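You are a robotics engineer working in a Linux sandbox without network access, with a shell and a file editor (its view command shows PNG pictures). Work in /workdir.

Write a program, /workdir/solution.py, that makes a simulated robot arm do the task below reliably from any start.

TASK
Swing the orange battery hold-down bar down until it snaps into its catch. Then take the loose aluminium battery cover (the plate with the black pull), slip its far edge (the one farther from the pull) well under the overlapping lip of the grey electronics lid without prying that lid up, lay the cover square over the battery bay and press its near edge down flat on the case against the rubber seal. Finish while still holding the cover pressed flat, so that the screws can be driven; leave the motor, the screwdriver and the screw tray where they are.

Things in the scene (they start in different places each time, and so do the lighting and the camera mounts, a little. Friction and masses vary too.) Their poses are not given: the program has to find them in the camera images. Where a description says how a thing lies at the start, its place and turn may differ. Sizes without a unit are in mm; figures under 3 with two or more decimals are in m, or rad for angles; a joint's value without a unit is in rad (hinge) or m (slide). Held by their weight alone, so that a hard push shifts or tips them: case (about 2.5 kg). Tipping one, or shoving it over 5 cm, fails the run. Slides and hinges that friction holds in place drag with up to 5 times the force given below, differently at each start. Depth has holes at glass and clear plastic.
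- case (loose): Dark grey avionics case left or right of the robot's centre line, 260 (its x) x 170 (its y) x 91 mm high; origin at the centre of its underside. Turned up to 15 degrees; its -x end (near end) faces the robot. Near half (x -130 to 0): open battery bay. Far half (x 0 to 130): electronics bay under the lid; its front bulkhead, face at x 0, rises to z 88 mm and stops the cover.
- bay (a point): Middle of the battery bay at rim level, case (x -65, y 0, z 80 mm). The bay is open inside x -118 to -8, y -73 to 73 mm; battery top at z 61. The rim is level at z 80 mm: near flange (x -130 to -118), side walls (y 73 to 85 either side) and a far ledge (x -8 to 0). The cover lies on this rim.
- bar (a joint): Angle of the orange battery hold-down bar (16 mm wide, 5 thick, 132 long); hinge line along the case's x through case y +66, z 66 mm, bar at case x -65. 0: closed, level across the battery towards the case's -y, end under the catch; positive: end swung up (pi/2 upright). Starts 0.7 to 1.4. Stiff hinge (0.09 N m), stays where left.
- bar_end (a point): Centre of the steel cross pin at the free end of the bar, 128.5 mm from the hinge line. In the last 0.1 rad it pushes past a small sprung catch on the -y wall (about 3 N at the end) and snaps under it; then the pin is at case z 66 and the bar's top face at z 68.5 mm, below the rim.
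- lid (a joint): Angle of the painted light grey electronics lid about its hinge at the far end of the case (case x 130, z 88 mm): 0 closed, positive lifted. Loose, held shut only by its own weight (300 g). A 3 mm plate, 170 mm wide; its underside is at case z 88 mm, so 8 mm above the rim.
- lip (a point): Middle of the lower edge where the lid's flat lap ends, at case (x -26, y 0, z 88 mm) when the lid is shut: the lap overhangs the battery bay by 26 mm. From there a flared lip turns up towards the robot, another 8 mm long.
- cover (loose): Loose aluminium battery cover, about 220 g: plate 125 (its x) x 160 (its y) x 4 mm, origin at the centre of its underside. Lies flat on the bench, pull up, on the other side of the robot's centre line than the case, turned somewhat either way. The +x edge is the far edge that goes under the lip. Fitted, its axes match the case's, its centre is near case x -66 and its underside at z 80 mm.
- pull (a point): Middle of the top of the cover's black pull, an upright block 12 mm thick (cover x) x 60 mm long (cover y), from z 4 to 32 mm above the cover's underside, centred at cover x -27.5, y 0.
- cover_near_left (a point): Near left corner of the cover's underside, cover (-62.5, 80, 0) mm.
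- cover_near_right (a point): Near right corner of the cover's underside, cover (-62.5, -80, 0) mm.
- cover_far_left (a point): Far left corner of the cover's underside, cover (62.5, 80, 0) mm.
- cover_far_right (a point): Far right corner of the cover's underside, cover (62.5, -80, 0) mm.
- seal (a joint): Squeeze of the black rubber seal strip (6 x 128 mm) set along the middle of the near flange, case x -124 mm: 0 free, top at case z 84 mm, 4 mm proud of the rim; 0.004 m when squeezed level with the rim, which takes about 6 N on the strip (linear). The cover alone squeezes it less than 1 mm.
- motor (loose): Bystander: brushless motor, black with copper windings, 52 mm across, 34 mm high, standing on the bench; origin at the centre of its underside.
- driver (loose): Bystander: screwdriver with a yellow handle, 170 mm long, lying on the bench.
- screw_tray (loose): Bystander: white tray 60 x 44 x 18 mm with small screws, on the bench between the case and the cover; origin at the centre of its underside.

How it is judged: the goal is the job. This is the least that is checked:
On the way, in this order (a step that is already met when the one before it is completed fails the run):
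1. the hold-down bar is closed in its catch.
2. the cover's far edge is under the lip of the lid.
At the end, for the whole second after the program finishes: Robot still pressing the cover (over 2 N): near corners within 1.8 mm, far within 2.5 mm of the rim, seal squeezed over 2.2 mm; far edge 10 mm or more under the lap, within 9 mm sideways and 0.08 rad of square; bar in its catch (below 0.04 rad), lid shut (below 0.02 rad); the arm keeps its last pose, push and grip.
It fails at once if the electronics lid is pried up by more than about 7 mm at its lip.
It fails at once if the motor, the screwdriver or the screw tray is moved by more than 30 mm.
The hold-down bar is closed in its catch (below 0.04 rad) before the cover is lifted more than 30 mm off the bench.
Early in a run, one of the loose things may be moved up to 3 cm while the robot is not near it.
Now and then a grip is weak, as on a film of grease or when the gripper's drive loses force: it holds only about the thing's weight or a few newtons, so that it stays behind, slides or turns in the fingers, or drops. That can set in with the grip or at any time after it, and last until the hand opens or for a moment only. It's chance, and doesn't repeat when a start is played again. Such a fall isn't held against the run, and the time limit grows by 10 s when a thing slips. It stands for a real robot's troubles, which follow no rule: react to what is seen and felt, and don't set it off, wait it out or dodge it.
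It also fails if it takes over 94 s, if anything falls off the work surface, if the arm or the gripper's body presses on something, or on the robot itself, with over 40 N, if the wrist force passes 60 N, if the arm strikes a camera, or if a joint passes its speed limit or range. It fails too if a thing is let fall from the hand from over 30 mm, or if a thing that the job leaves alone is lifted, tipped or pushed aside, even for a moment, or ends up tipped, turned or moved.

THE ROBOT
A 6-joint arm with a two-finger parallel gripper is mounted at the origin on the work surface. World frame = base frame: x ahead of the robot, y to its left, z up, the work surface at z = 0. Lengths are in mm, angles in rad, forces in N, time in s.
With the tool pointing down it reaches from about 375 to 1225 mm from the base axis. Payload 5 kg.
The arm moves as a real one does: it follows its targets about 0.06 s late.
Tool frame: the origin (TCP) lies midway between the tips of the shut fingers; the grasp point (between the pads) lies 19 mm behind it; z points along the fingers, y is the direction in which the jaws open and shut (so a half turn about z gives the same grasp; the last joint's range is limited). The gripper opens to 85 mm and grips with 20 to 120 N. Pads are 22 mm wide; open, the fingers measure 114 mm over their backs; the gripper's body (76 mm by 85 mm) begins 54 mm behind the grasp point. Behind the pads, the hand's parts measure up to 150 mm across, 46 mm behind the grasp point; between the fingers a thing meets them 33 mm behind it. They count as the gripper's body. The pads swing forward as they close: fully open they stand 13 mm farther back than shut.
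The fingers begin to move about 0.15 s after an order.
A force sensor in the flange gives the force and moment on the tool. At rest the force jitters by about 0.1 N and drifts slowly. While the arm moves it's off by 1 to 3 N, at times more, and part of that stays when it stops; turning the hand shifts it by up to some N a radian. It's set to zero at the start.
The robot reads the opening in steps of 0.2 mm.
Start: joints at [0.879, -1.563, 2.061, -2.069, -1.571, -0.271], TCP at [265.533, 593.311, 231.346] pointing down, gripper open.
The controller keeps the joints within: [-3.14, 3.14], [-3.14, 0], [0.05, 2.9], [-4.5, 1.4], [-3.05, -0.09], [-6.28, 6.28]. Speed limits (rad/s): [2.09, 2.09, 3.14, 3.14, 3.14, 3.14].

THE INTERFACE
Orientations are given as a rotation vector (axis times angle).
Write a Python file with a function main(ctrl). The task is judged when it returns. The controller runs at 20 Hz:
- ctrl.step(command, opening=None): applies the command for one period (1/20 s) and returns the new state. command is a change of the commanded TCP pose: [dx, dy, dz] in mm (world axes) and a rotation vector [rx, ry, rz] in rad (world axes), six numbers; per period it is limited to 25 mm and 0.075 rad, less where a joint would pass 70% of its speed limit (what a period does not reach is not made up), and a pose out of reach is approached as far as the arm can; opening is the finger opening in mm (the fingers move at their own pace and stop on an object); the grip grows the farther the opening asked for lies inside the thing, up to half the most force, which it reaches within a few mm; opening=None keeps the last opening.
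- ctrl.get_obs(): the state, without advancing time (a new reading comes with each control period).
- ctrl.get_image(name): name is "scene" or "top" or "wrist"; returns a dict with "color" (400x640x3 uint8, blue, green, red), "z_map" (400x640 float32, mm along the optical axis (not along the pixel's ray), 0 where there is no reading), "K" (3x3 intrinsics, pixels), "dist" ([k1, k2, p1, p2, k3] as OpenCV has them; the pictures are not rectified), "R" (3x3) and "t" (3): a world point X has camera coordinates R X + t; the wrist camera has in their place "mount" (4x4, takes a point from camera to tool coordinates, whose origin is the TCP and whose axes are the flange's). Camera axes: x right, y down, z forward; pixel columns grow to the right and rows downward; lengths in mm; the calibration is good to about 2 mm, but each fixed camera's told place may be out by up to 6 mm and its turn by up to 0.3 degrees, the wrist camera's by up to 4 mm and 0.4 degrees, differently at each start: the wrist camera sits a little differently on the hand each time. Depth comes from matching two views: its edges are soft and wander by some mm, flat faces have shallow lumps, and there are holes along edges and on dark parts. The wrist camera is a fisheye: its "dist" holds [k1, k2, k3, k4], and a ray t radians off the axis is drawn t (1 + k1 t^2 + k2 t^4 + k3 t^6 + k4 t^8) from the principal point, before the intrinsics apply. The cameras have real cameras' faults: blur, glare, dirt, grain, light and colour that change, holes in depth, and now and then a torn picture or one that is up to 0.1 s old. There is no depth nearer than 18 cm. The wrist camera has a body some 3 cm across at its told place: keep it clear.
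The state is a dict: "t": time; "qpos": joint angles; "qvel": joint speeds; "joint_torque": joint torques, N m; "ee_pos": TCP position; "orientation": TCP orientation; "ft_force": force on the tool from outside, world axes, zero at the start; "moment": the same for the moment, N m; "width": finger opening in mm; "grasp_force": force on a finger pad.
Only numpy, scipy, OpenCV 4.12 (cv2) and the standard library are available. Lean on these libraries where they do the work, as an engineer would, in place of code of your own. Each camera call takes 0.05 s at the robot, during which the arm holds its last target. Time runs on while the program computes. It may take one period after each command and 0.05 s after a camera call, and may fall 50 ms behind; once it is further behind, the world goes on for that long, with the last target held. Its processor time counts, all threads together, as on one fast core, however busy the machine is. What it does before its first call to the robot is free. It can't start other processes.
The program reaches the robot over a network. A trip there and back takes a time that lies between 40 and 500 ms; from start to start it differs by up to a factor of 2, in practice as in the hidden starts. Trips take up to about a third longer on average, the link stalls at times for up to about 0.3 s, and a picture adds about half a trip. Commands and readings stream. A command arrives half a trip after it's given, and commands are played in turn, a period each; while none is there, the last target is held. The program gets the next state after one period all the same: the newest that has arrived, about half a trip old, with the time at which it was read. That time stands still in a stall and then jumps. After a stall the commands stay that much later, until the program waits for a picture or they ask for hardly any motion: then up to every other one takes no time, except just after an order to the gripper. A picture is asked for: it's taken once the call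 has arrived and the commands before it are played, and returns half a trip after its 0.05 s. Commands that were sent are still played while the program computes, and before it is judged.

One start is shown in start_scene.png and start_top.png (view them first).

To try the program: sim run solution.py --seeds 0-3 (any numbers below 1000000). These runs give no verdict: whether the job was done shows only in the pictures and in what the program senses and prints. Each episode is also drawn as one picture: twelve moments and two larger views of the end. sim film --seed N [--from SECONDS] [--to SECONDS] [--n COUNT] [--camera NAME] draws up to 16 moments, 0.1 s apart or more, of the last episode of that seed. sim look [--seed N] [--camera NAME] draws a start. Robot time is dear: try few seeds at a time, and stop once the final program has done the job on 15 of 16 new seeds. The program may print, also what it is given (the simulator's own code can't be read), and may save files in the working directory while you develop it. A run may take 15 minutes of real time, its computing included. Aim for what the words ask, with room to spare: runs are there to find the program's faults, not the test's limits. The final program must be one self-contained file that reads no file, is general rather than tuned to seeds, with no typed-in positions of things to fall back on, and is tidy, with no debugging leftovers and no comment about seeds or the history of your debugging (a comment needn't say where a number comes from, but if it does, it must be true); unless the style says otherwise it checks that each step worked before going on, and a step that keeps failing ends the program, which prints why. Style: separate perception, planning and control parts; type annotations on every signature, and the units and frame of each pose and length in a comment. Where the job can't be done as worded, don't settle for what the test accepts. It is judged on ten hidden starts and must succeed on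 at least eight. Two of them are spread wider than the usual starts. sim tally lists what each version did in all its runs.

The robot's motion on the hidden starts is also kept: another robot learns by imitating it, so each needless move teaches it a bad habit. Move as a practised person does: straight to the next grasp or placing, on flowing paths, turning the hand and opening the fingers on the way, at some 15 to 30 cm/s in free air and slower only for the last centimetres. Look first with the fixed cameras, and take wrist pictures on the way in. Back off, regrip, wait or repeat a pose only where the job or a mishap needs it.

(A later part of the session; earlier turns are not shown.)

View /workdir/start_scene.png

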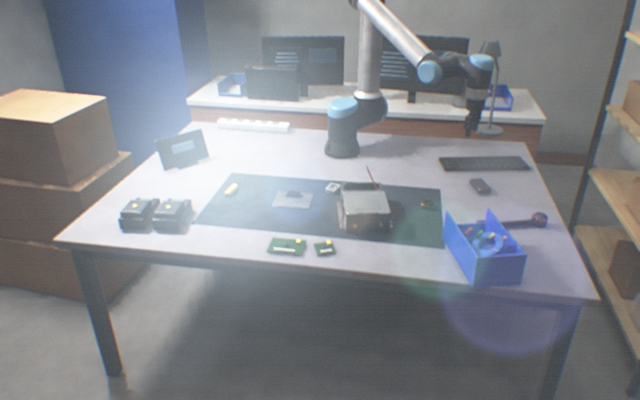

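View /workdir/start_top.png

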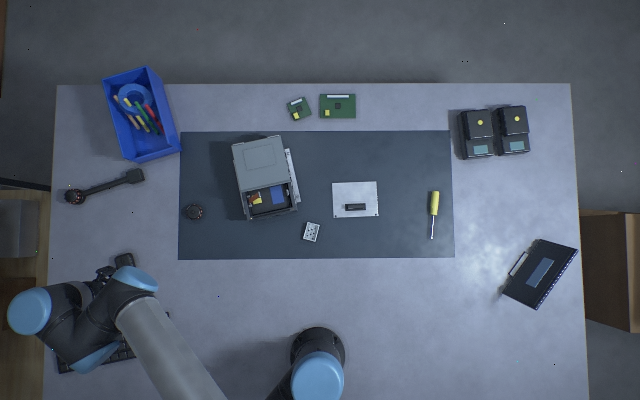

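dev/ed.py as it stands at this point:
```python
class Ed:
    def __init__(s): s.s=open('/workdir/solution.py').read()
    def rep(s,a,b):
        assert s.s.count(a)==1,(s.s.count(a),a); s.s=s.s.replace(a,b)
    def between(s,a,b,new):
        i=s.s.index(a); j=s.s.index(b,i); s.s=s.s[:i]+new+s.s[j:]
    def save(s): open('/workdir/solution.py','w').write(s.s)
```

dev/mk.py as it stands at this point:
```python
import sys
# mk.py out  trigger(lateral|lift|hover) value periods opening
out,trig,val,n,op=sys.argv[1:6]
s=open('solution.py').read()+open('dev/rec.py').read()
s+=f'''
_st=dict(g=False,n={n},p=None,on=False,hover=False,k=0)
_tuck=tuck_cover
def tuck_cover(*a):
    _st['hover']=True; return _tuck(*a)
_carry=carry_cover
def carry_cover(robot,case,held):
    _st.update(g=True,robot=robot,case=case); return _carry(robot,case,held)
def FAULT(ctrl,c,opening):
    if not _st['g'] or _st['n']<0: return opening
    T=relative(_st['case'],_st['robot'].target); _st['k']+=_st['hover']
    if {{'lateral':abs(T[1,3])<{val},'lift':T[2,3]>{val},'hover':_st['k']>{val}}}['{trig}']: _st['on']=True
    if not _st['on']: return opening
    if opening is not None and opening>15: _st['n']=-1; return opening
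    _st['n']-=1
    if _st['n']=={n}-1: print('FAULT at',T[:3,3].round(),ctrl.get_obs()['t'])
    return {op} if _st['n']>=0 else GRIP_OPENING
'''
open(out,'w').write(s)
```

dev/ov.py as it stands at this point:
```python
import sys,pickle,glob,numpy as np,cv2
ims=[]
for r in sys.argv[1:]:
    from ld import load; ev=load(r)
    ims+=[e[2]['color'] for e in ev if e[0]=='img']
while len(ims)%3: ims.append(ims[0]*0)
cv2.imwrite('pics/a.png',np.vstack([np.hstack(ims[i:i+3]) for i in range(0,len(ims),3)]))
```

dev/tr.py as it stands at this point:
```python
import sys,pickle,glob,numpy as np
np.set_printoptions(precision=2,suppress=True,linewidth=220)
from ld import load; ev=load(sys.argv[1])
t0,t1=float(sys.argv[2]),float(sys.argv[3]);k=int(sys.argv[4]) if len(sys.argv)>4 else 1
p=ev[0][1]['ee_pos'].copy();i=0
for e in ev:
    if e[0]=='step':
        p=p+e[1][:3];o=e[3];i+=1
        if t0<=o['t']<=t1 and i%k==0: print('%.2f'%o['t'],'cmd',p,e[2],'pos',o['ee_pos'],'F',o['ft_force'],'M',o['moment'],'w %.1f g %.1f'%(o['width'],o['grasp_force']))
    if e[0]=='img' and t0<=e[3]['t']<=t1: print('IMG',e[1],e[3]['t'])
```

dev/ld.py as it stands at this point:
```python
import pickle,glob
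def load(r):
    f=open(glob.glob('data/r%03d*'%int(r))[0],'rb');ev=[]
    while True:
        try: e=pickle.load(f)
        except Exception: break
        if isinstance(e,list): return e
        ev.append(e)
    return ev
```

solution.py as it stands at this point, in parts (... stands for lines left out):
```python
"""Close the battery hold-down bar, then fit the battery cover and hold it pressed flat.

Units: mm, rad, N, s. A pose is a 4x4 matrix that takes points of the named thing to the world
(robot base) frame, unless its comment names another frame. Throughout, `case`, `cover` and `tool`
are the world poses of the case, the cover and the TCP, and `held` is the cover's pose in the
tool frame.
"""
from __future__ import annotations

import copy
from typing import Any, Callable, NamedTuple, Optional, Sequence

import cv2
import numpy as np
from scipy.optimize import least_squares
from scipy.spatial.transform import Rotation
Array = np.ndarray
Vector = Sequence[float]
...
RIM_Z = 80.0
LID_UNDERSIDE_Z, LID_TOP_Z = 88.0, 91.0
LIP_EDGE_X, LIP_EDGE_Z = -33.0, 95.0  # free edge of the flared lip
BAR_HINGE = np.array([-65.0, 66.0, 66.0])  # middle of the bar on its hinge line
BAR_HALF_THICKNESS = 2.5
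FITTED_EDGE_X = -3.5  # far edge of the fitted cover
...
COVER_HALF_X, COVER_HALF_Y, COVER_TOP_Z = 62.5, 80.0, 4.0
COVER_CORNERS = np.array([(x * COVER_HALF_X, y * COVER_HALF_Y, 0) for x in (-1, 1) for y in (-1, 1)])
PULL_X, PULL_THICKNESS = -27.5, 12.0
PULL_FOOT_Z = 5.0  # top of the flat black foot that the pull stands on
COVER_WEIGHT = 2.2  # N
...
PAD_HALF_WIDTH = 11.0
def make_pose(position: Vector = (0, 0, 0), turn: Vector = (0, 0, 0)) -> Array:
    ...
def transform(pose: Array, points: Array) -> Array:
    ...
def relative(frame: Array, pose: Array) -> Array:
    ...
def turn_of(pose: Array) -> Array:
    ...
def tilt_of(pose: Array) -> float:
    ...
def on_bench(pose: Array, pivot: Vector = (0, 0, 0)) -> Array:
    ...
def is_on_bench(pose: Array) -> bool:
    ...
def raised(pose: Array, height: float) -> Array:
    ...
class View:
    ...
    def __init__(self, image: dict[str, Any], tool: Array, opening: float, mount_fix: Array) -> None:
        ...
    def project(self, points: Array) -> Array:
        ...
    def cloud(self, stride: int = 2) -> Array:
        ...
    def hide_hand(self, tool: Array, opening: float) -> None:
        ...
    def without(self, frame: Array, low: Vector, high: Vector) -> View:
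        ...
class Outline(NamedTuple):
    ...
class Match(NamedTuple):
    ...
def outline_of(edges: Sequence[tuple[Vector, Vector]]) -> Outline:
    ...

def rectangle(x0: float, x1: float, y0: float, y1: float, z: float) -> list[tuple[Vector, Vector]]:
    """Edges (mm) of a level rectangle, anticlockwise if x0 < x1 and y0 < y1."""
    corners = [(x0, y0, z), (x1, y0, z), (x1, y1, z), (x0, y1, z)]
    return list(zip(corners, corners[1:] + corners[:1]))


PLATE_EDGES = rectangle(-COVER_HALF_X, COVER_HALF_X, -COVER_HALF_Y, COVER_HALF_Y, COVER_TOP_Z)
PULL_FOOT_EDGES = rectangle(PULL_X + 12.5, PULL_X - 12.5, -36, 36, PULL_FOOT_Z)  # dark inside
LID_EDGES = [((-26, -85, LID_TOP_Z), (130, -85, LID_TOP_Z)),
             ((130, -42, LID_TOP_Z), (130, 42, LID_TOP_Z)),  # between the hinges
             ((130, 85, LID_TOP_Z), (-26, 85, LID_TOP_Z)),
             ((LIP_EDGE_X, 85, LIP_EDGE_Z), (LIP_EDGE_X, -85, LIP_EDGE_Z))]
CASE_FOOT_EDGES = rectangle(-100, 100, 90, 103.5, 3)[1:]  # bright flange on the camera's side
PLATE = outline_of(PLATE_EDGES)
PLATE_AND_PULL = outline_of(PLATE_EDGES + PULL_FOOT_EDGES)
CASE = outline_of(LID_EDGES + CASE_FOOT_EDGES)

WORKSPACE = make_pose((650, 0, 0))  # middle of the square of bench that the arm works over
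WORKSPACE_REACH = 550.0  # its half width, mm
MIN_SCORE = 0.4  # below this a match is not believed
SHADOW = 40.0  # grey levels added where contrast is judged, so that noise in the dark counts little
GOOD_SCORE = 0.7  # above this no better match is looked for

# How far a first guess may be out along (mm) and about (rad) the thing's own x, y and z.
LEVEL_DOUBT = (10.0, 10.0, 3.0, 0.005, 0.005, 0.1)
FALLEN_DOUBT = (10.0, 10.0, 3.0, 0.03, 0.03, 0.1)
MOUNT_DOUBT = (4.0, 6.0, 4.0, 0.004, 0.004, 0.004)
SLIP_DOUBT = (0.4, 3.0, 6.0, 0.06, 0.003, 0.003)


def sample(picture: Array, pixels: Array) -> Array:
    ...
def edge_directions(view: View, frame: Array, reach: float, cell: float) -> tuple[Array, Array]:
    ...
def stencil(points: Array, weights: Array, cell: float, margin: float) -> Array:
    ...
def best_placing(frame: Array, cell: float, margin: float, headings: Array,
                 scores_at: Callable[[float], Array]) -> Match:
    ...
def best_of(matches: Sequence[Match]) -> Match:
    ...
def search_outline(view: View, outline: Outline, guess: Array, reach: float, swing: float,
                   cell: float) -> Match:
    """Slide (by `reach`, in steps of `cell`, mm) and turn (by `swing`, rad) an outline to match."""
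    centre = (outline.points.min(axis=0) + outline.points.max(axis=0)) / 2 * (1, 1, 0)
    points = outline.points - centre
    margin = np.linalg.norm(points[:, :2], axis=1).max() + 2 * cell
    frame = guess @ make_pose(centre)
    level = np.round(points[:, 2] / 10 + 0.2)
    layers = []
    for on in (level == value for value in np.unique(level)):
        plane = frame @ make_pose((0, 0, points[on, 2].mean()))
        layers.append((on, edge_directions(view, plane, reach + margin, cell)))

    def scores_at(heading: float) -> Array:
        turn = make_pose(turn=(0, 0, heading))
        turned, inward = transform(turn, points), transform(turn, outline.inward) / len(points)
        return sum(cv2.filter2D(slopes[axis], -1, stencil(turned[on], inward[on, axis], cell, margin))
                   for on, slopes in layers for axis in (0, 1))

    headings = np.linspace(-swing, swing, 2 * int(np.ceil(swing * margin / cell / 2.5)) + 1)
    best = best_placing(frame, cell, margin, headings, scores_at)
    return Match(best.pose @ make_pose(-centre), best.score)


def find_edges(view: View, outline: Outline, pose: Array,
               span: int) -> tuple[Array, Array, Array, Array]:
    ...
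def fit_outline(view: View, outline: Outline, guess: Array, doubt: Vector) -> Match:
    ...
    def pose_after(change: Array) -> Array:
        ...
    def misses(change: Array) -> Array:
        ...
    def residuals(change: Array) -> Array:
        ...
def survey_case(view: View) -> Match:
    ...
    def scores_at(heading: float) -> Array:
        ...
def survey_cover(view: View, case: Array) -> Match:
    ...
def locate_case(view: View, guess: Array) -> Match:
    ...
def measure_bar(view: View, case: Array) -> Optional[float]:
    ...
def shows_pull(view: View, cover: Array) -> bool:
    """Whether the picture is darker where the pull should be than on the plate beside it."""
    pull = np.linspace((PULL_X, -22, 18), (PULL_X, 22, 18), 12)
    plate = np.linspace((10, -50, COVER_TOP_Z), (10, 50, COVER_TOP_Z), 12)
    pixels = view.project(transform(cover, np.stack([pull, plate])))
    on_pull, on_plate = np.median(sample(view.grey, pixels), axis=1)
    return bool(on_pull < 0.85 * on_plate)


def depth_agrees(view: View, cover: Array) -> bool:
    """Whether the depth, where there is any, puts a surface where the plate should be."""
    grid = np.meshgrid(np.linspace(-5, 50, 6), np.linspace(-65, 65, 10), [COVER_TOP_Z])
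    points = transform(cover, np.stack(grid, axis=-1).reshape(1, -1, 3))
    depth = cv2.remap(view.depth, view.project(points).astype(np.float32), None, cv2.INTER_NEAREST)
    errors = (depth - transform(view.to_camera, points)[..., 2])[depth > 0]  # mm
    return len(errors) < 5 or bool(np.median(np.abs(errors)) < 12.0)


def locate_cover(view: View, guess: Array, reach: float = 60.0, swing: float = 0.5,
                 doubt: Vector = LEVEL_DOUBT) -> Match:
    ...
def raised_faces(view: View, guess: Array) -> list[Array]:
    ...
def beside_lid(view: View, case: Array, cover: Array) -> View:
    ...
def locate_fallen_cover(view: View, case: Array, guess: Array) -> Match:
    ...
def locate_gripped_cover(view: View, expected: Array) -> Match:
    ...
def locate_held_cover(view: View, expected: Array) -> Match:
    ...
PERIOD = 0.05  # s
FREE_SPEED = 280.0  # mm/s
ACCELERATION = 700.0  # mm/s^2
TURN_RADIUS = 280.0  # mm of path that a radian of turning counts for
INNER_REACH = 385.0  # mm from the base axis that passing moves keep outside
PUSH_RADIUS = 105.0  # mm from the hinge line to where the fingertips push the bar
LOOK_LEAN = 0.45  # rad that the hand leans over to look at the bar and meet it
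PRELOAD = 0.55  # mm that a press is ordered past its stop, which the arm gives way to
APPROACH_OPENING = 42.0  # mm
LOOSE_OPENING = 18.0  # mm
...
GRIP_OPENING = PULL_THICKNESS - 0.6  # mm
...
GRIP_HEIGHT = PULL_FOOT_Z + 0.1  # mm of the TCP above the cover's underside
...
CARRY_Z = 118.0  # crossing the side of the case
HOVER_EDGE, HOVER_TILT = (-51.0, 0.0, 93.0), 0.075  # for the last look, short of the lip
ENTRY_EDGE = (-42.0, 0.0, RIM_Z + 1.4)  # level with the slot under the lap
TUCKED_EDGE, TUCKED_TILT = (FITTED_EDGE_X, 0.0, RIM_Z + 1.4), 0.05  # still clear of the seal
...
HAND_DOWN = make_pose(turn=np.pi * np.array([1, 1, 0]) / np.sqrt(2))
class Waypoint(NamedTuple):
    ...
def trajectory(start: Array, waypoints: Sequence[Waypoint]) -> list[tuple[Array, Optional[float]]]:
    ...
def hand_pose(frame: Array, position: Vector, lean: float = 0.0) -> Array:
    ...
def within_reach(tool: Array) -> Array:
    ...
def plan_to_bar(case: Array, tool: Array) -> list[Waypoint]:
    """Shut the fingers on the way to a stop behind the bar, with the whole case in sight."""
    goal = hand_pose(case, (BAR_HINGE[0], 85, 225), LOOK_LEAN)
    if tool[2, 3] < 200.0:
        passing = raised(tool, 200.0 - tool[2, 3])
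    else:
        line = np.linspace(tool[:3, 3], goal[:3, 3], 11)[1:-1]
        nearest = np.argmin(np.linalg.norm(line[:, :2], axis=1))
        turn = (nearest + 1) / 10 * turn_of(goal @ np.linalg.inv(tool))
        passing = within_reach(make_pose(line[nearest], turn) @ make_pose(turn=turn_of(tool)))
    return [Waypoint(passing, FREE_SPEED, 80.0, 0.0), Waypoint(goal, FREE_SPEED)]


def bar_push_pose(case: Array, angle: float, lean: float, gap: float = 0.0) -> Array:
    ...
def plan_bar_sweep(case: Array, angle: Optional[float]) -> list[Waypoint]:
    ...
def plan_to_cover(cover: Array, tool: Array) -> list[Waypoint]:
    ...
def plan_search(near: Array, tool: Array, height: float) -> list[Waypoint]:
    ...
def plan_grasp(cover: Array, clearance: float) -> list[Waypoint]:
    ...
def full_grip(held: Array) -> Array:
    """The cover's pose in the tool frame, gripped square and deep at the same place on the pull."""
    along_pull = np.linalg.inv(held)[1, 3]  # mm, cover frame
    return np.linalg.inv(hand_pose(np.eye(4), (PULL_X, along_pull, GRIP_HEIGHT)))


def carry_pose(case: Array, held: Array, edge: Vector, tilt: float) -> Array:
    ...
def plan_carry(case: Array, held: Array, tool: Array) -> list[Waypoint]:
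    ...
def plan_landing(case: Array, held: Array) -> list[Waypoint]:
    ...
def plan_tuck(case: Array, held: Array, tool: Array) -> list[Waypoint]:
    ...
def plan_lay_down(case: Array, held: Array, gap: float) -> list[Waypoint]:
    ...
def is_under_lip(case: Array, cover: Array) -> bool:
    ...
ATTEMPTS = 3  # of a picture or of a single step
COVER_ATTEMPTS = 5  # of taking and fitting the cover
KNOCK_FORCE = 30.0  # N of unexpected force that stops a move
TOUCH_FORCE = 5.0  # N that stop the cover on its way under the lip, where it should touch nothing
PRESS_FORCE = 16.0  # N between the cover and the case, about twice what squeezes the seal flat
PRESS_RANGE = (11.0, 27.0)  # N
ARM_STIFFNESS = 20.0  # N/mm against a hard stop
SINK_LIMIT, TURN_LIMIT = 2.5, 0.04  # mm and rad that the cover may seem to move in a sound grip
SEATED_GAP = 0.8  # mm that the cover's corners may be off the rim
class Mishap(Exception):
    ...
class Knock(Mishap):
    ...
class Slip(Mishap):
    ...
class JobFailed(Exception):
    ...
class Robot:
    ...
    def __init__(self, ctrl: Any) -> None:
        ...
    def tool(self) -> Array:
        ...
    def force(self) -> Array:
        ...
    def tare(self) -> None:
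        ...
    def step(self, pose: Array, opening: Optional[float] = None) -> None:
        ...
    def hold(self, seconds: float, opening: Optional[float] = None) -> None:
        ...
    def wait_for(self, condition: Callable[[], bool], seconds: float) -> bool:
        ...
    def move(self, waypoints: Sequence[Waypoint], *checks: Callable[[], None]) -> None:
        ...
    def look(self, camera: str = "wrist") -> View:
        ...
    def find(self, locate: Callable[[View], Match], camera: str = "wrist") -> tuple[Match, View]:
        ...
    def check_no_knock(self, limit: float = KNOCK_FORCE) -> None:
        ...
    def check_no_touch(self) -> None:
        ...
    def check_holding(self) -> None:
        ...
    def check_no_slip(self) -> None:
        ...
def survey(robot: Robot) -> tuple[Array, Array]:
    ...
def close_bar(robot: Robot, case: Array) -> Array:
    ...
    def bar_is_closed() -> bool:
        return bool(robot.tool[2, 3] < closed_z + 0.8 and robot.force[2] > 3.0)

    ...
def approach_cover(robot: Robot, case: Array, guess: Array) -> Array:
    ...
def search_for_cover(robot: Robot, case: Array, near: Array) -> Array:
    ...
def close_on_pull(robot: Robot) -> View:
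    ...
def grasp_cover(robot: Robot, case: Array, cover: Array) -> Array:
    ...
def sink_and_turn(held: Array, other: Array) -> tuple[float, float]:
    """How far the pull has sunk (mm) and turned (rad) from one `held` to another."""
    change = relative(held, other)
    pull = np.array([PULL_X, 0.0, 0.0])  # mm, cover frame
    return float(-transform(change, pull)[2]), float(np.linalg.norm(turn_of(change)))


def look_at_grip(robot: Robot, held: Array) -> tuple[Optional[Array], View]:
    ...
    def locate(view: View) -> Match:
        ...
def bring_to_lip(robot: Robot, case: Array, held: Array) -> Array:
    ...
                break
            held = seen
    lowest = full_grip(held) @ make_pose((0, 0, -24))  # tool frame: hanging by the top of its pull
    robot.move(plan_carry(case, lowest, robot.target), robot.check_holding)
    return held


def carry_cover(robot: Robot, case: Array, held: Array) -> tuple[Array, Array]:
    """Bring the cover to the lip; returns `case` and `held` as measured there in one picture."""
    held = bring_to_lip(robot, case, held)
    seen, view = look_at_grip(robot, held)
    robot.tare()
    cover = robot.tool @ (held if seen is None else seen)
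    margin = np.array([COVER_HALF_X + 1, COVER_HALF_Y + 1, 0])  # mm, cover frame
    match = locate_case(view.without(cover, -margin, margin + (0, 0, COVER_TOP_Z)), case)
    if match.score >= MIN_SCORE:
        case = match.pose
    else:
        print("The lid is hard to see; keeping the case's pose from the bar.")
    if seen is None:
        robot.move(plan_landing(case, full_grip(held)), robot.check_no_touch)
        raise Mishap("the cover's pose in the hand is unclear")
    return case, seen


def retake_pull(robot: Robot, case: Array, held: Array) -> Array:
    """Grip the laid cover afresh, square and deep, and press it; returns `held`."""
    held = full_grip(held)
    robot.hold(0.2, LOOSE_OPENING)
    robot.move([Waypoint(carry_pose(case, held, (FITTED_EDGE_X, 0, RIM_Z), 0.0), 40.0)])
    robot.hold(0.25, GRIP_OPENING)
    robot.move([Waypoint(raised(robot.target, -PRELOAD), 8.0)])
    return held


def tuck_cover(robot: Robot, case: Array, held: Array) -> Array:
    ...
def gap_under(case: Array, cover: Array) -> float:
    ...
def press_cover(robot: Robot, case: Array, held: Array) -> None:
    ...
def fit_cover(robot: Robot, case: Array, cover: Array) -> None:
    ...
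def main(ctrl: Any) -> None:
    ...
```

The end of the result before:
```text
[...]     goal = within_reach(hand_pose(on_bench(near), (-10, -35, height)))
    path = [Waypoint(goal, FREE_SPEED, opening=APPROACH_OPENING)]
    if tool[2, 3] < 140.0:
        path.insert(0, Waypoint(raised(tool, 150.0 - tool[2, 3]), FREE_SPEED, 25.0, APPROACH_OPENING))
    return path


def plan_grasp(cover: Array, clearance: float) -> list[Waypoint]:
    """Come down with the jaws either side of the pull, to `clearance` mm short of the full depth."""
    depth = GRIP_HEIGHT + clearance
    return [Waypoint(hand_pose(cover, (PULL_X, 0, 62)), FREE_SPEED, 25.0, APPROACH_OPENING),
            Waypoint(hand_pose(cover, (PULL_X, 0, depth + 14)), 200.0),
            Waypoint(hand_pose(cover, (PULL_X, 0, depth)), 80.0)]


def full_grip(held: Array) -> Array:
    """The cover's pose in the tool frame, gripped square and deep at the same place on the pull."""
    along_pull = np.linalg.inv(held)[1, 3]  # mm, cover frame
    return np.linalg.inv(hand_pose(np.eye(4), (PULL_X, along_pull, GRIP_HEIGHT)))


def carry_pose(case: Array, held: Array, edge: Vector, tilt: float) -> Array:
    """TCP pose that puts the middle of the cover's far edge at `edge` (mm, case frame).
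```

```bash
cd /workdir; python3 - <<'E'
import sys; sys.path.insert(0,'dev')
from ed import Ed
e=Ed()
e.rep("PLATE_EDGES = rectangle(-COVER","# Edges in the cover frame, mm.\nPLATE_EDGES = rectangle(-COVER")
e.rep("LID_EDGES = [((-26","# Edges in the case frame, mm.\nLID_EDGES = [((-26")
e.rep("\nPLATE = outline_of","\n\nPLATE = outline_of")
e.rep('''SHADOW = 40.0  # grey levels added where contrast is judged, so that noise in the dark counts little
GOOD_SCORE = 0.7  # above this no better match is looked for
''','''GOOD_SCORE = 0.7  # above this no better match is looked for
SHADOW = 40.0  # grey levels added where contrast is judged, so that noise in the dark counts little
''')
e.rep("    level = np.round(points[:, 2] / 10 + 0.2)\n","    level = np.round(points[:, 2] / 10 + 0.2)  # edges within a 10 mm layer share a flattened picture\n")
e.rep('''    pull = np.linspace((PULL_X, -22, 18), (PULL_X, 22, 18), 12)
''','''    pull = np.linspace((PULL_X, -22, 18), (PULL_X, 22, 18), 12)  # mm, cover frame, as is `plate`
''')
e.rep("np.linspace(-65, 65, 10), [COVER_TOP_Z])\n","np.linspace(-65, 65, 10), [COVER_TOP_Z])  # mm, cover frame\n".replace("  # mm, cover frame","  # mm"))
e.rep("(BAR_HINGE[0], 85, 225), LOOK_LEAN)\n","(BAR_HINGE[0], 85, 225), LOOK_LEAN)  # above the upright bar's end\n")
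e.rep('''    """Shut the fingers on the way to a stop behind the bar, with the whole case in sight."""''','''    """Shut the fingers on the way to a stop behind the bar, with the whole case in sight.

    The hand first rises if it is below the bar's reach (200 mm, world z); else it skirts the base.
    """''')
e.rep('''"""Close the battery hold-down bar, then fit the battery cover and hold it pressed flat.

Units: mm, rad, N, s. A pose''','''"""Close the battery hold-down bar, then fit the battery cover and hold it pressed flat.

Units: mm, rad, N, s. A position given with a frame is in that frame; heights are world z.
A pose''')
e.rep('''A pose is a 4x4 matrix that takes points of the named thing to the world
(robot base) frame, unless its comment names another frame. Throughout, `case`, `cover` and `tool`
are the world poses of the case, the cover and the TCP, and `held` is the cover's pose in the
tool frame.''','''A pose is a 4x4 matrix that takes points of the named thing to the world (robot base) frame,
unless its comment names another frame. Throughout, `case`, `cover` and `tool` are the world poses
of the case, the cover and the TCP, and `held` is the cover's pose in the tool frame.''')
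e.save()
E
python3 -c "
from solution import *
p=hand_pose(np.eye(4),(500,0,225)); print(len(trajectory(p,[Waypoint(p,100.,80.),Waypoint(p,100.)])), np.isfinite(np.array([q for q,_ in trajectory(p,[Waypoint(p,100.)])])).all())"
python3 dev/mk.py dev/fa.py hover 2 1 13.2; cat >> dev/fa.py <<'E'
_sweep=plan_bar_sweep; _n=[0]
def plan_bar_sweep(case,angle):
    _n[0]+=1
    return _sweep(case@make_pose((-30 if _n[0]==1 else 0,0,0)),angle)
E
sim run dev/fa.py --seeds 12,17
```

```text
3 True
seed 12: ran (36.46 s, 1.4 s of it while the program computed)
  peaks (forces smoothed over 0.04 s; joint_speed as a share of its limit): {'wrist_N': 36.3, 'joint_speed': 0.35}
  printed:
    log data/r031_4607.pkl
      survey_case 0.71 [ 554. -296.    0.] [ 0.    0.   -0.15]
      survey_cover 0.78 [515.  299.6   0. ] [ 0.     0.    -0.131]
      locate_case 0.86 [ 545.2 -293.8    0. ] [ 0.     0.    -0.163]
      measure_bar 0.8845455821023197
    The bar was not felt at its stop.
      locate_case 0.86 [ 545.1 -293.6    0. ] [ 0.     0.    -0.166]
      measure_bar 0.4623752305631584
      locate_cover 1.00 [499.5 305.8   3.3] [-0.003  0.001 -0.102]
      locate_gripped_cover 0.99  d [-0.5  0.6  4. ] [ 0.001 -0.001 -0.002]
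      locate_held_cover 0.72  d [ 0.3 -0.3 -0.9] [-0.009 -0.001  0.   ]
      locate_case 0.72 [ 545.6 -292.9    0. ] [ 0.     0.    -0.169]
    FAULT at [-140.   -1.  105.] 23.7667
    Fitting the cover: the grip has eased.
      locate_cover 0.99 [ 434.  -275.3   81.3] [-0.012  0.01  -0.163]
      locate_cover 0.99 [ 434.  -275.3   81. ] [-0.012  0.011 -0.163]
      locate_cover 0.99 [ 434.  -275.3   81.6] [-0.011  0.01  -0.163]
      locate_cover 0.66 [ 439.3 -279.8   98.8] [ 0.034  0.439 -0.16 ]
      locate_cover 0.00 [ 442.3 -242.4   -1.4] [-0.    -0.    -1.738]
      locate_fallen_cover 0.99 [ 434.  -275.3   81.3] [-0.012  0.01  -0.163]
      locate_held_cover 0.78  d [0.1 0.5 0.6] [-0.002  0.     0.001]
      locate_held_cover 0.72  d [ 0.1 -0.1 -0.7] [0.01  0.    0.001]
      locate_case 0.71 [ 545.6 -293.2    0. ] [ 0.     0.    -0.167]
      locate_gripped_cover 0.85  d [-0.9  0.5 -3.1] [-0.001 -0.001 -0.   ]
    Cover fitted: far edge at case x -3.5 mm, 0.4 mm off centre, -0.3 mm above the rim, pressed with 11 N.
seed 17: ran (30.09 s, 1.29 s of it while the program computed)
  peaks (forces smoothed over 0.04 s; joint_speed as a share of its limit): {'wrist_N': 16.12, 'joint_speed': 0.29}
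  printed:
    log data/r032_4608.pkl
      survey_case 0.78 [610. 224.   0.] [ 0.    0.   -0.05]
      survey_cover 0.75 [533.2 -79.1   0. ] [0.    0.    0.333]
      locate_case 0.88 [607.3 215.5   0. ] [ 0.     0.    -0.073]
      measure_bar 0.8081801998047538
      locate_cover 1.00 [ 541.  -101.2    3.3] [-0.005  0.001  0.344]
      locate_gripped_cover 0.99  d [-0.8  0.4  3.6] [ 0.    -0.001 -0.002]
      locate_held_cover 0.81  d [ 0.1 -1.  -0.2] [-0.042  0.    -0.005]
    The cover has sunk 0 mm and turned 0.04 rad in the fingers.
      locate_case 0.35 [608.7 241.8   0. ] [ 0.     0.    -0.228]
    The lid is hard to see; keeping the case's pose from the bar.
    FAULT at [-140.   -1.  105.] 13.5583
    Fitting the cover: the grip has eased.
      locate_cover 0.85 [494.5 222.9  81.6] [ 0.005  0.012 -0.079]
      locate_cover 0.86 [494.6 222.9  81.3] [ 0.004  0.014 -0.079]
      locate_cover 0.86 [494.6 222.9  81.9] [ 0.006  0.012 -0.08 ]
      locate_cover 0.00 [492.3 255.8   5.7] [0.001 0.    1.491]
      locate_fallen_cover 0.86 [494.6 222.9  81.3] [ 0.004  0.014 -0.079]
      locate_held_cover 0.88  d [-0.   0.4  1. ] [-0.005 -0.    -0.   ]
      locate_held_cover 0.88  d [-0.2 -5.6 -0.3] [-0.191  0.001  0.   ]
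    The cover has sunk 0 mm and turned 0.19 rad in the fingers.
      locate_case 0.36 [608.4 241.7   0. ] [ 0.     0.    -0.228]
    The lid is hard to see; keeping the case's pose from the bar.
      locate_gripped_cover 0.87  d [ 0.2 -0.3 -0.4] [-0.001 -0.    -0.006]
    Cover fitted: far edge at case x -3.6 mm, -0.2 mm off centre, -0.3 mm above the rim, pressed with 13 N.
seed 12 drawn, picture: /workdir/pics/film_37_12.png
seed 17 drawn, picture: /workdir/pics/film_37_17.png
2 run
```

```bash
cd /workdir; python3 dev/ov.py 32; python3 dev/tr.py 32 4.6 7 2 | sed 's/cmd \[[^]]*\]//'; sim film --seed 17 --from 4.5 --to 13.5 --n 16 --camera wrist
```

View /workdir/pics/a.png

```text
4.67  None pos [511.89 214.74 140.76] F [-0.26 -0.76 -1.98] M [ 0.72 -0.05 -0.02] w 0.0 g 0.0
4.77  None pos [511.39 208.59 134.05] F [-0.09 -0.24 -0.97] M [ 0.65 -0.06 -0.02] w 0.0 g 0.0
4.88  None pos [511.09 203.03 127.05] F [ 0.35 -0.05 -0.03] M [ 0.55 -0.06 -0.02] w 0.0 g 0.0
4.98  None pos [510.75 198.13 119.53] F [-0.86  0.19 -0.46] M [ 0.43 -0.05 -0.03] w 0.0 g 0.0
5.06  None pos [510.54 195.16 114.08] F [ 0.02 -0.55  0.34] M [ 0.37 -0.06  0.02] w 0.0 g 0.0
5.16  None pos [510.4  191.69 106.67] F [-1.95 -0.8   2.42] M [ 0.36  0.   -0.01] w -0.0 g 0.7
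5.24  None pos [510.29 189.24 100.23] F [-0.99 -0.73  3.39] M [ 0.   -0.08 -0.06] w -0.0 g 0.0
5.37  None pos [510.05 186.42  90.57] F [-0.52 -0.56  2.25] M [ 0.01 -0.07 -0.  ] w -0.0 g 0.0
5.47  None pos [509.87 185.07  84.42] F [-0.62 -0.04  2.68] M [ 0.04 -0.09 -0.03] w -0.0 g 0.0
5.58  None pos [509.84 184.35  79.29] F [-1.14  0.79  2.47] M [ 0.14 -0.12  0.01] w -0.0 g 0.0
5.67  None pos [509.85 184.08  75.67] F [-1.21  0.31  1.81] M [ 0.1  -0.06  0.01] w -0.0 g 0.4
5.78  None pos [509.82 183.7   71.4 ] F [-1.77 -0.85  2.04] M [-0.26  0.1  -0.04] w -0.0 g 0.9
5.88  None pos [509.72 183.49  68.58] F [-1.26 -0.26  2.05] M [-0.14  0.02 -0.01] w -0.0 g 0.6
5.92  None pos [509.67 183.45  68.09] F [-1.22 -0.84  2.25] M [-0.17  0.04 -0.02] w -0.0 g 0.6
5.92  None pos [509.67 183.45  68.09] F [-1.22 -0.84  2.25] M [-0.17  0.04 -0.02] w -0.0 g 0.6
6.18  None pos [509.73 183.46  68.01] F [-1.24 -0.25  1.92] M [-0.17  0.07 -0.01] w -0.0 g 0.5
6.28  42.0 pos [509.71 183.46  68.07] F [-1.12 -0.27  1.25] M [-0.13  0.04 -0.01] w -0.0 g 0.4
6.37  42.0 pos [509.57 183.46  69.3 ] F [-0.37 -0.21 -0.96] M [-0.01 -0.05 -0.03] w 0.0 g 0.0
6.47  42.0 pos [509.39 183.44  76.37] F [-0.05 -0.22 -0.68] M [-0.02 -0.02 -0.03] w 0.0 g 0.0
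6.58  42.0 pos [509.39 183.45  90.19] F [-0.51 -0.13 -1.29] M [ 0.   -0.03 -0.01] w 0.0 g 0.0
6.67  42.0 pos [509.56 182.56 109.7 ] F [-1.32 -0.17  0.28] M [ 0.09 -0.03 -0.01] w 0.0 g 0.0
6.78  42.0 pos [509.84 175.01 129.84] F [-1.17  0.62  0.46] M [ 0.13 -0.05 -0.01] w 14.6 g 0.0
6.88  42.0 pos [509.93 159.64 139.83] F [-1.02  0.86  1.08] M [ 0.08 -0.05 -0.02] w 29.5 g 0.0
6.97  42.0 pos [509.72 141.69 140.74] F [ 0.89  0.54 -0.15] M [ 0.05 -0.04  0.01] w 41.6 g 0.0
picture: /workdir/pics/part_4_17.png
```

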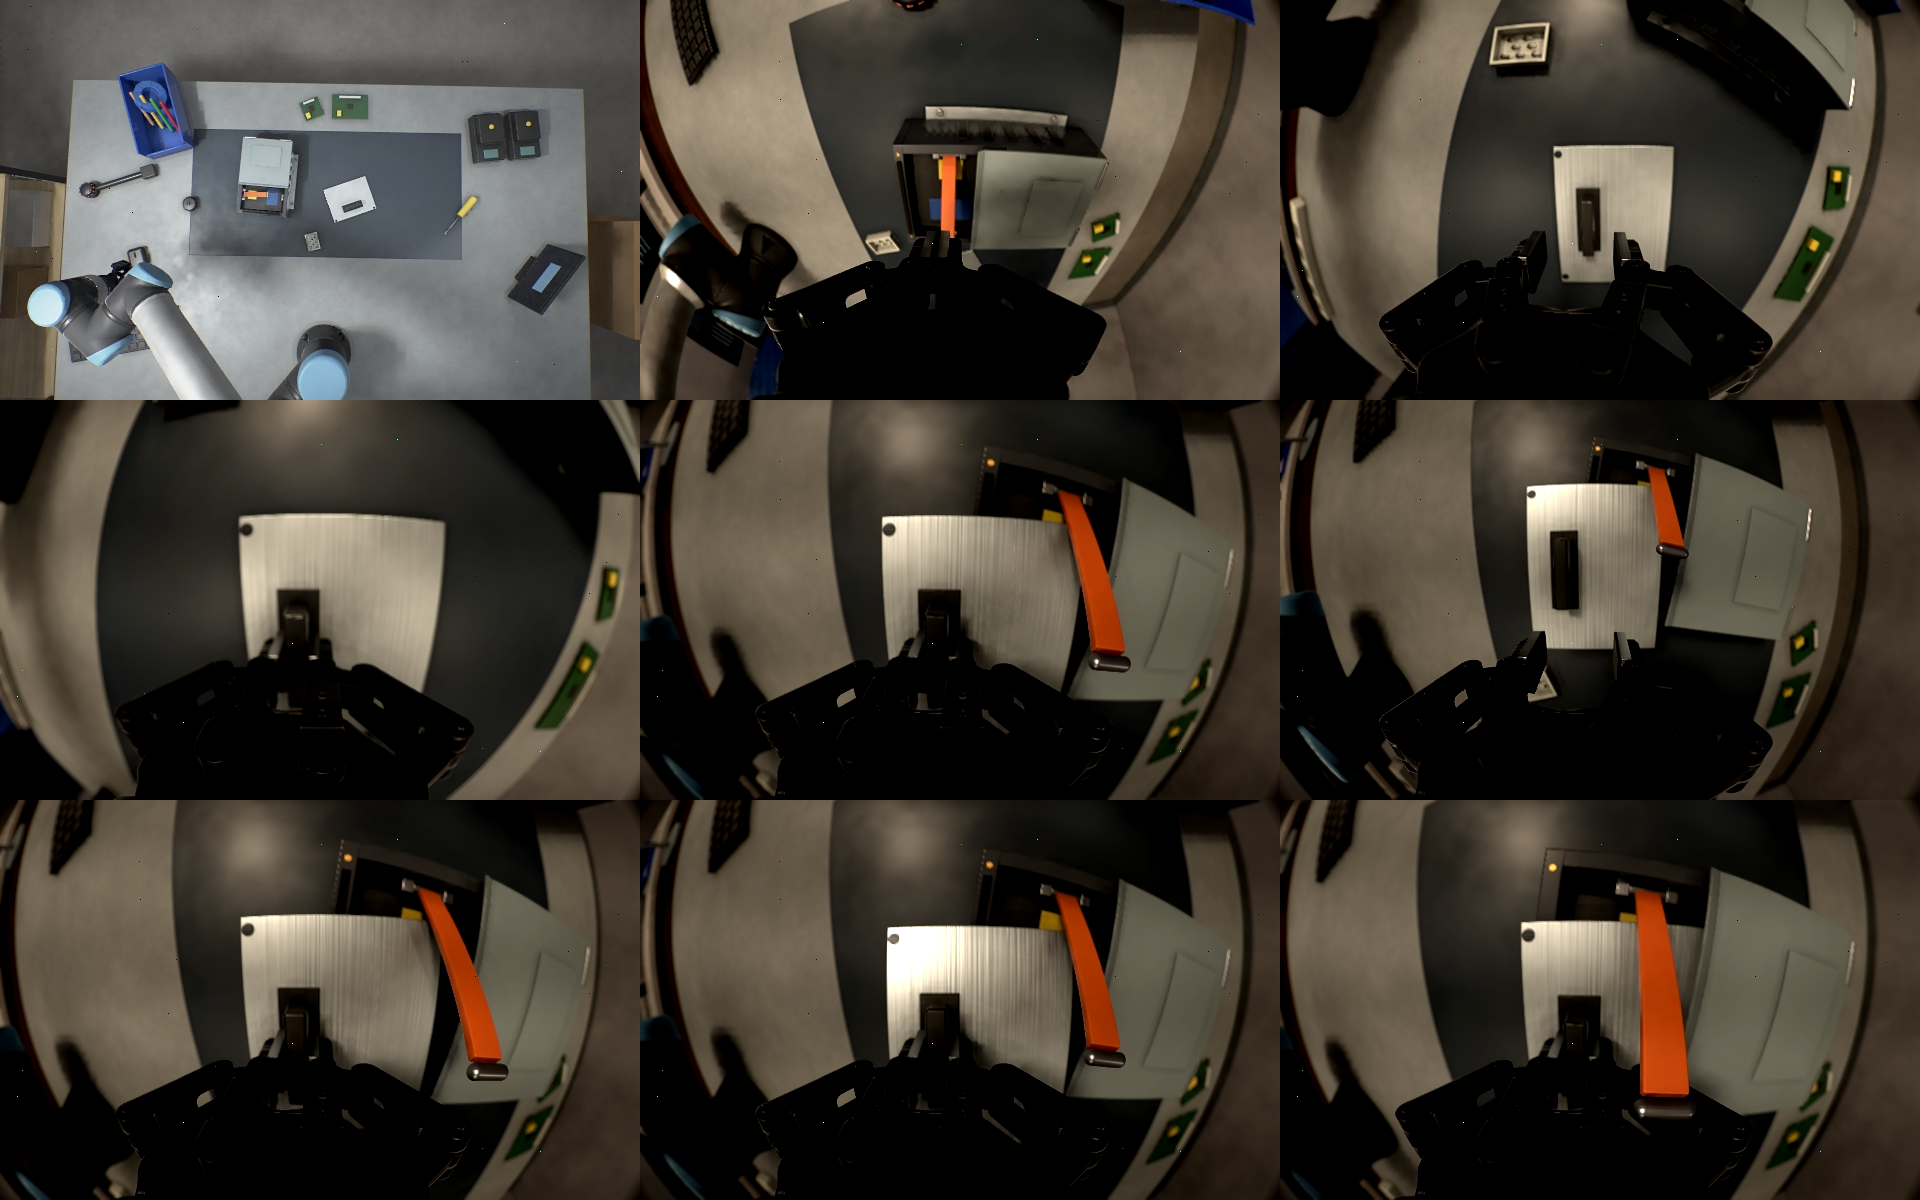

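```bash
cd /workdir; python3 - <<'E'
import sys; sys.path.insert(0,'dev')
import numpy as np
from ld import load
for r in list(range(9,15))+list(range(17,33)):
    ev=load(r); k=[i for i,e in enumerate(ev) if e[0]=='img']; f0=ev[k[1]][3]['ft_force']
    low=[e[3] for e in ev[k[1]:k[2]] if e[0]=='step' and e[3]['ee_pos'][2]<69.0]
    print(r,'Fz %.1f grip %.1f z %.2f'%(np.median([(o['ft_force']-f0)[2] for o in low]),np.median([o['grasp_force'] for o in low]),np.median([o['ee_pos'][2] for o in low])),end=' | ')
E
```

```text
9 Fz 14.8 grip 6.9 z 68.27 | 10 Fz 10.6 grip 5.5 z 68.31 | 11 Fz 9.5 grip 5.0 z 68.31 | 12 Fz 13.6 grip 6.8 z 68.25 | 13 Fz 12.2 grip 5.8 z 68.24 | 14 Fz 11.7 grip 6.0 z 68.22 | 17 Fz 13.0 grip 6.4 z 68.25 | 18 Fz 11.7 grip 6.0 z 68.22 | 19 Fz 12.9 grip 5.7 z 68.29 | 20 Fz 11.9 grip 6.2 z 68.23 | 21 Fz 11.5 grip 6.6 z 68.30 | 22 Fz 12.6 grip 5.7 z 68.29 | 23 Fz 12.1 grip 6.0 z 68.34 | 24 Fz 12.2 grip 6.7 z 68.15 | 25 Fz 13.3 grip 5.7 z 68.26 | 26 Fz 15.4 grip 6.5 z 68.19 | 27 Fz 13.7 grip 6.8 z 68.22 | 28 Fz 11.0 grip 5.3 z 68.22 | 29 Fz 12.3 grip 6.1 z 68.23 | 30 Fz 12.5 grip 6.2 z 68.22 | 31 Fz 1.5 grip 0.4 z 68.03 | 32 Fz 3.2 grip 0.6 z 68.09 |
```

```bash
cd /workdir; python3 - <<'E'
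import sys; sys.path.insert(0,'dev')
from ed import Ed
e=Ed()
e.rep('''        return bool(robot.tool[2, 3] < closed_z + 0.8 and robot.force[2] > 3.0)
''','''        """The fingertips are level with the closed bar and push harder than its hinge can drag."""
        return bool(robot.tool[2, 3] < closed_z + 0.8 and robot.force[2] > 6.0
                    and robot.state["grasp_force"] > 2.5)
''')
e.between("def carry_cover","def retake_pull",'''def confirm_case(robot: Robot, view: View, case: Array, cover: Array) -> Array:
    """Measure `case` again past the held cover; a faint match must agree with the known pose."""
    margin = np.array([COVER_HALF_X + 1, COVER_HALF_Y + 1, 0])  # mm, cover frame
    for attempt in range(ATTEMPTS):
        if attempt:
            view = robot.look()
        match = locate_case(view.without(cover, -margin, margin + (0, 0, COVER_TOP_Z)), case)
        shift = np.linalg.norm(relative(case, match.pose)[:3, 3])  # mm
        if match.score >= (0.6 * MIN_SCORE if shift < 8.0 else MIN_SCORE):
            return match.pose
    raise JobFailed("the case cannot be made out in front of the cover")


def carry_cover(robot: Robot, case: Array, held: Array) -> tuple[Array, Array]:
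    """Bring the cover to the lip; returns `case` and `held` as measured there in one picture."""
    held = bring_to_lip(robot, case, held)
    seen, view = look_at_grip(robot, held)
    case = confirm_case(robot, view, case, robot.tool @ (held if seen is None else seen))
    robot.tare()
    if seen is None:
        robot.move(plan_landing(case, full_grip(held)), robot.check_no_touch)
        raise Mishap("the cover's pose in the hand is unclear")
    return case, seen


''')
e.save()
E
cat solution.py dev/rec.py > dev/fa.py; cat >> dev/fa.py <<'E'
_sweep=plan_bar_sweep; _n=[0]
def plan_bar_sweep(case,angle):
    _n[0]+=1
    return _sweep(case@make_pose((-30 if _n[0]==1 else 0,0,0)),angle)
E
sim run dev/fa.py --seeds 17; awk 'length>105' solution.py
```

```text
seed 17: ran (24.37 s, 0.61 s of it while the program computed)
  peaks (forces smoothed over 0.04 s; joint_speed as a share of its limit): {'wrist_N': 15.53, 'joint_speed': 0.3}
  printed:
    log data/r033_7359.pkl
      survey_case 0.78 [610. 224.   0.] [ 0.    0.   -0.05]
      survey_cover 0.75 [533.2 -79.1   0. ] [0.    0.    0.333]
      locate_case 0.88 [607.2 215.5   0. ] [ 0.     0.    -0.073]
      measure_bar 0.8083269496396299
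    The bar was not felt at its stop.
      locate_case 0.88 [607.3 215.8   0. ] [ 0.     0.    -0.073]
      measure_bar 0.4130680625225492
      locate_cover 1.00 [ 541.  -101.2    3.3] [-0.005  0.001  0.344]
      locate_gripped_cover 0.99  d [-0.8  0.5  3.7] [ 0.    -0.001 -0.002]
      locate_held_cover 1.00  d [ 0.1 -0.3  0.2] [-0.007 -0.001 -0.   ]
      locate_case 0.70 [605.8 214.7  -0. ] [ 0.     0.    -0.069]
      locate_gripped_cover 1.00  d [ 0.   0.1 -0.5] [-0. -0. -0.]
    Cover fitted: far edge at case x -3.1 mm, 0.2 mm off centre, 0.1 mm above the rim, pressed with 17 N.
seed 17 drawn, picture: /workdir/pics/film_38_17.png
1 run
```

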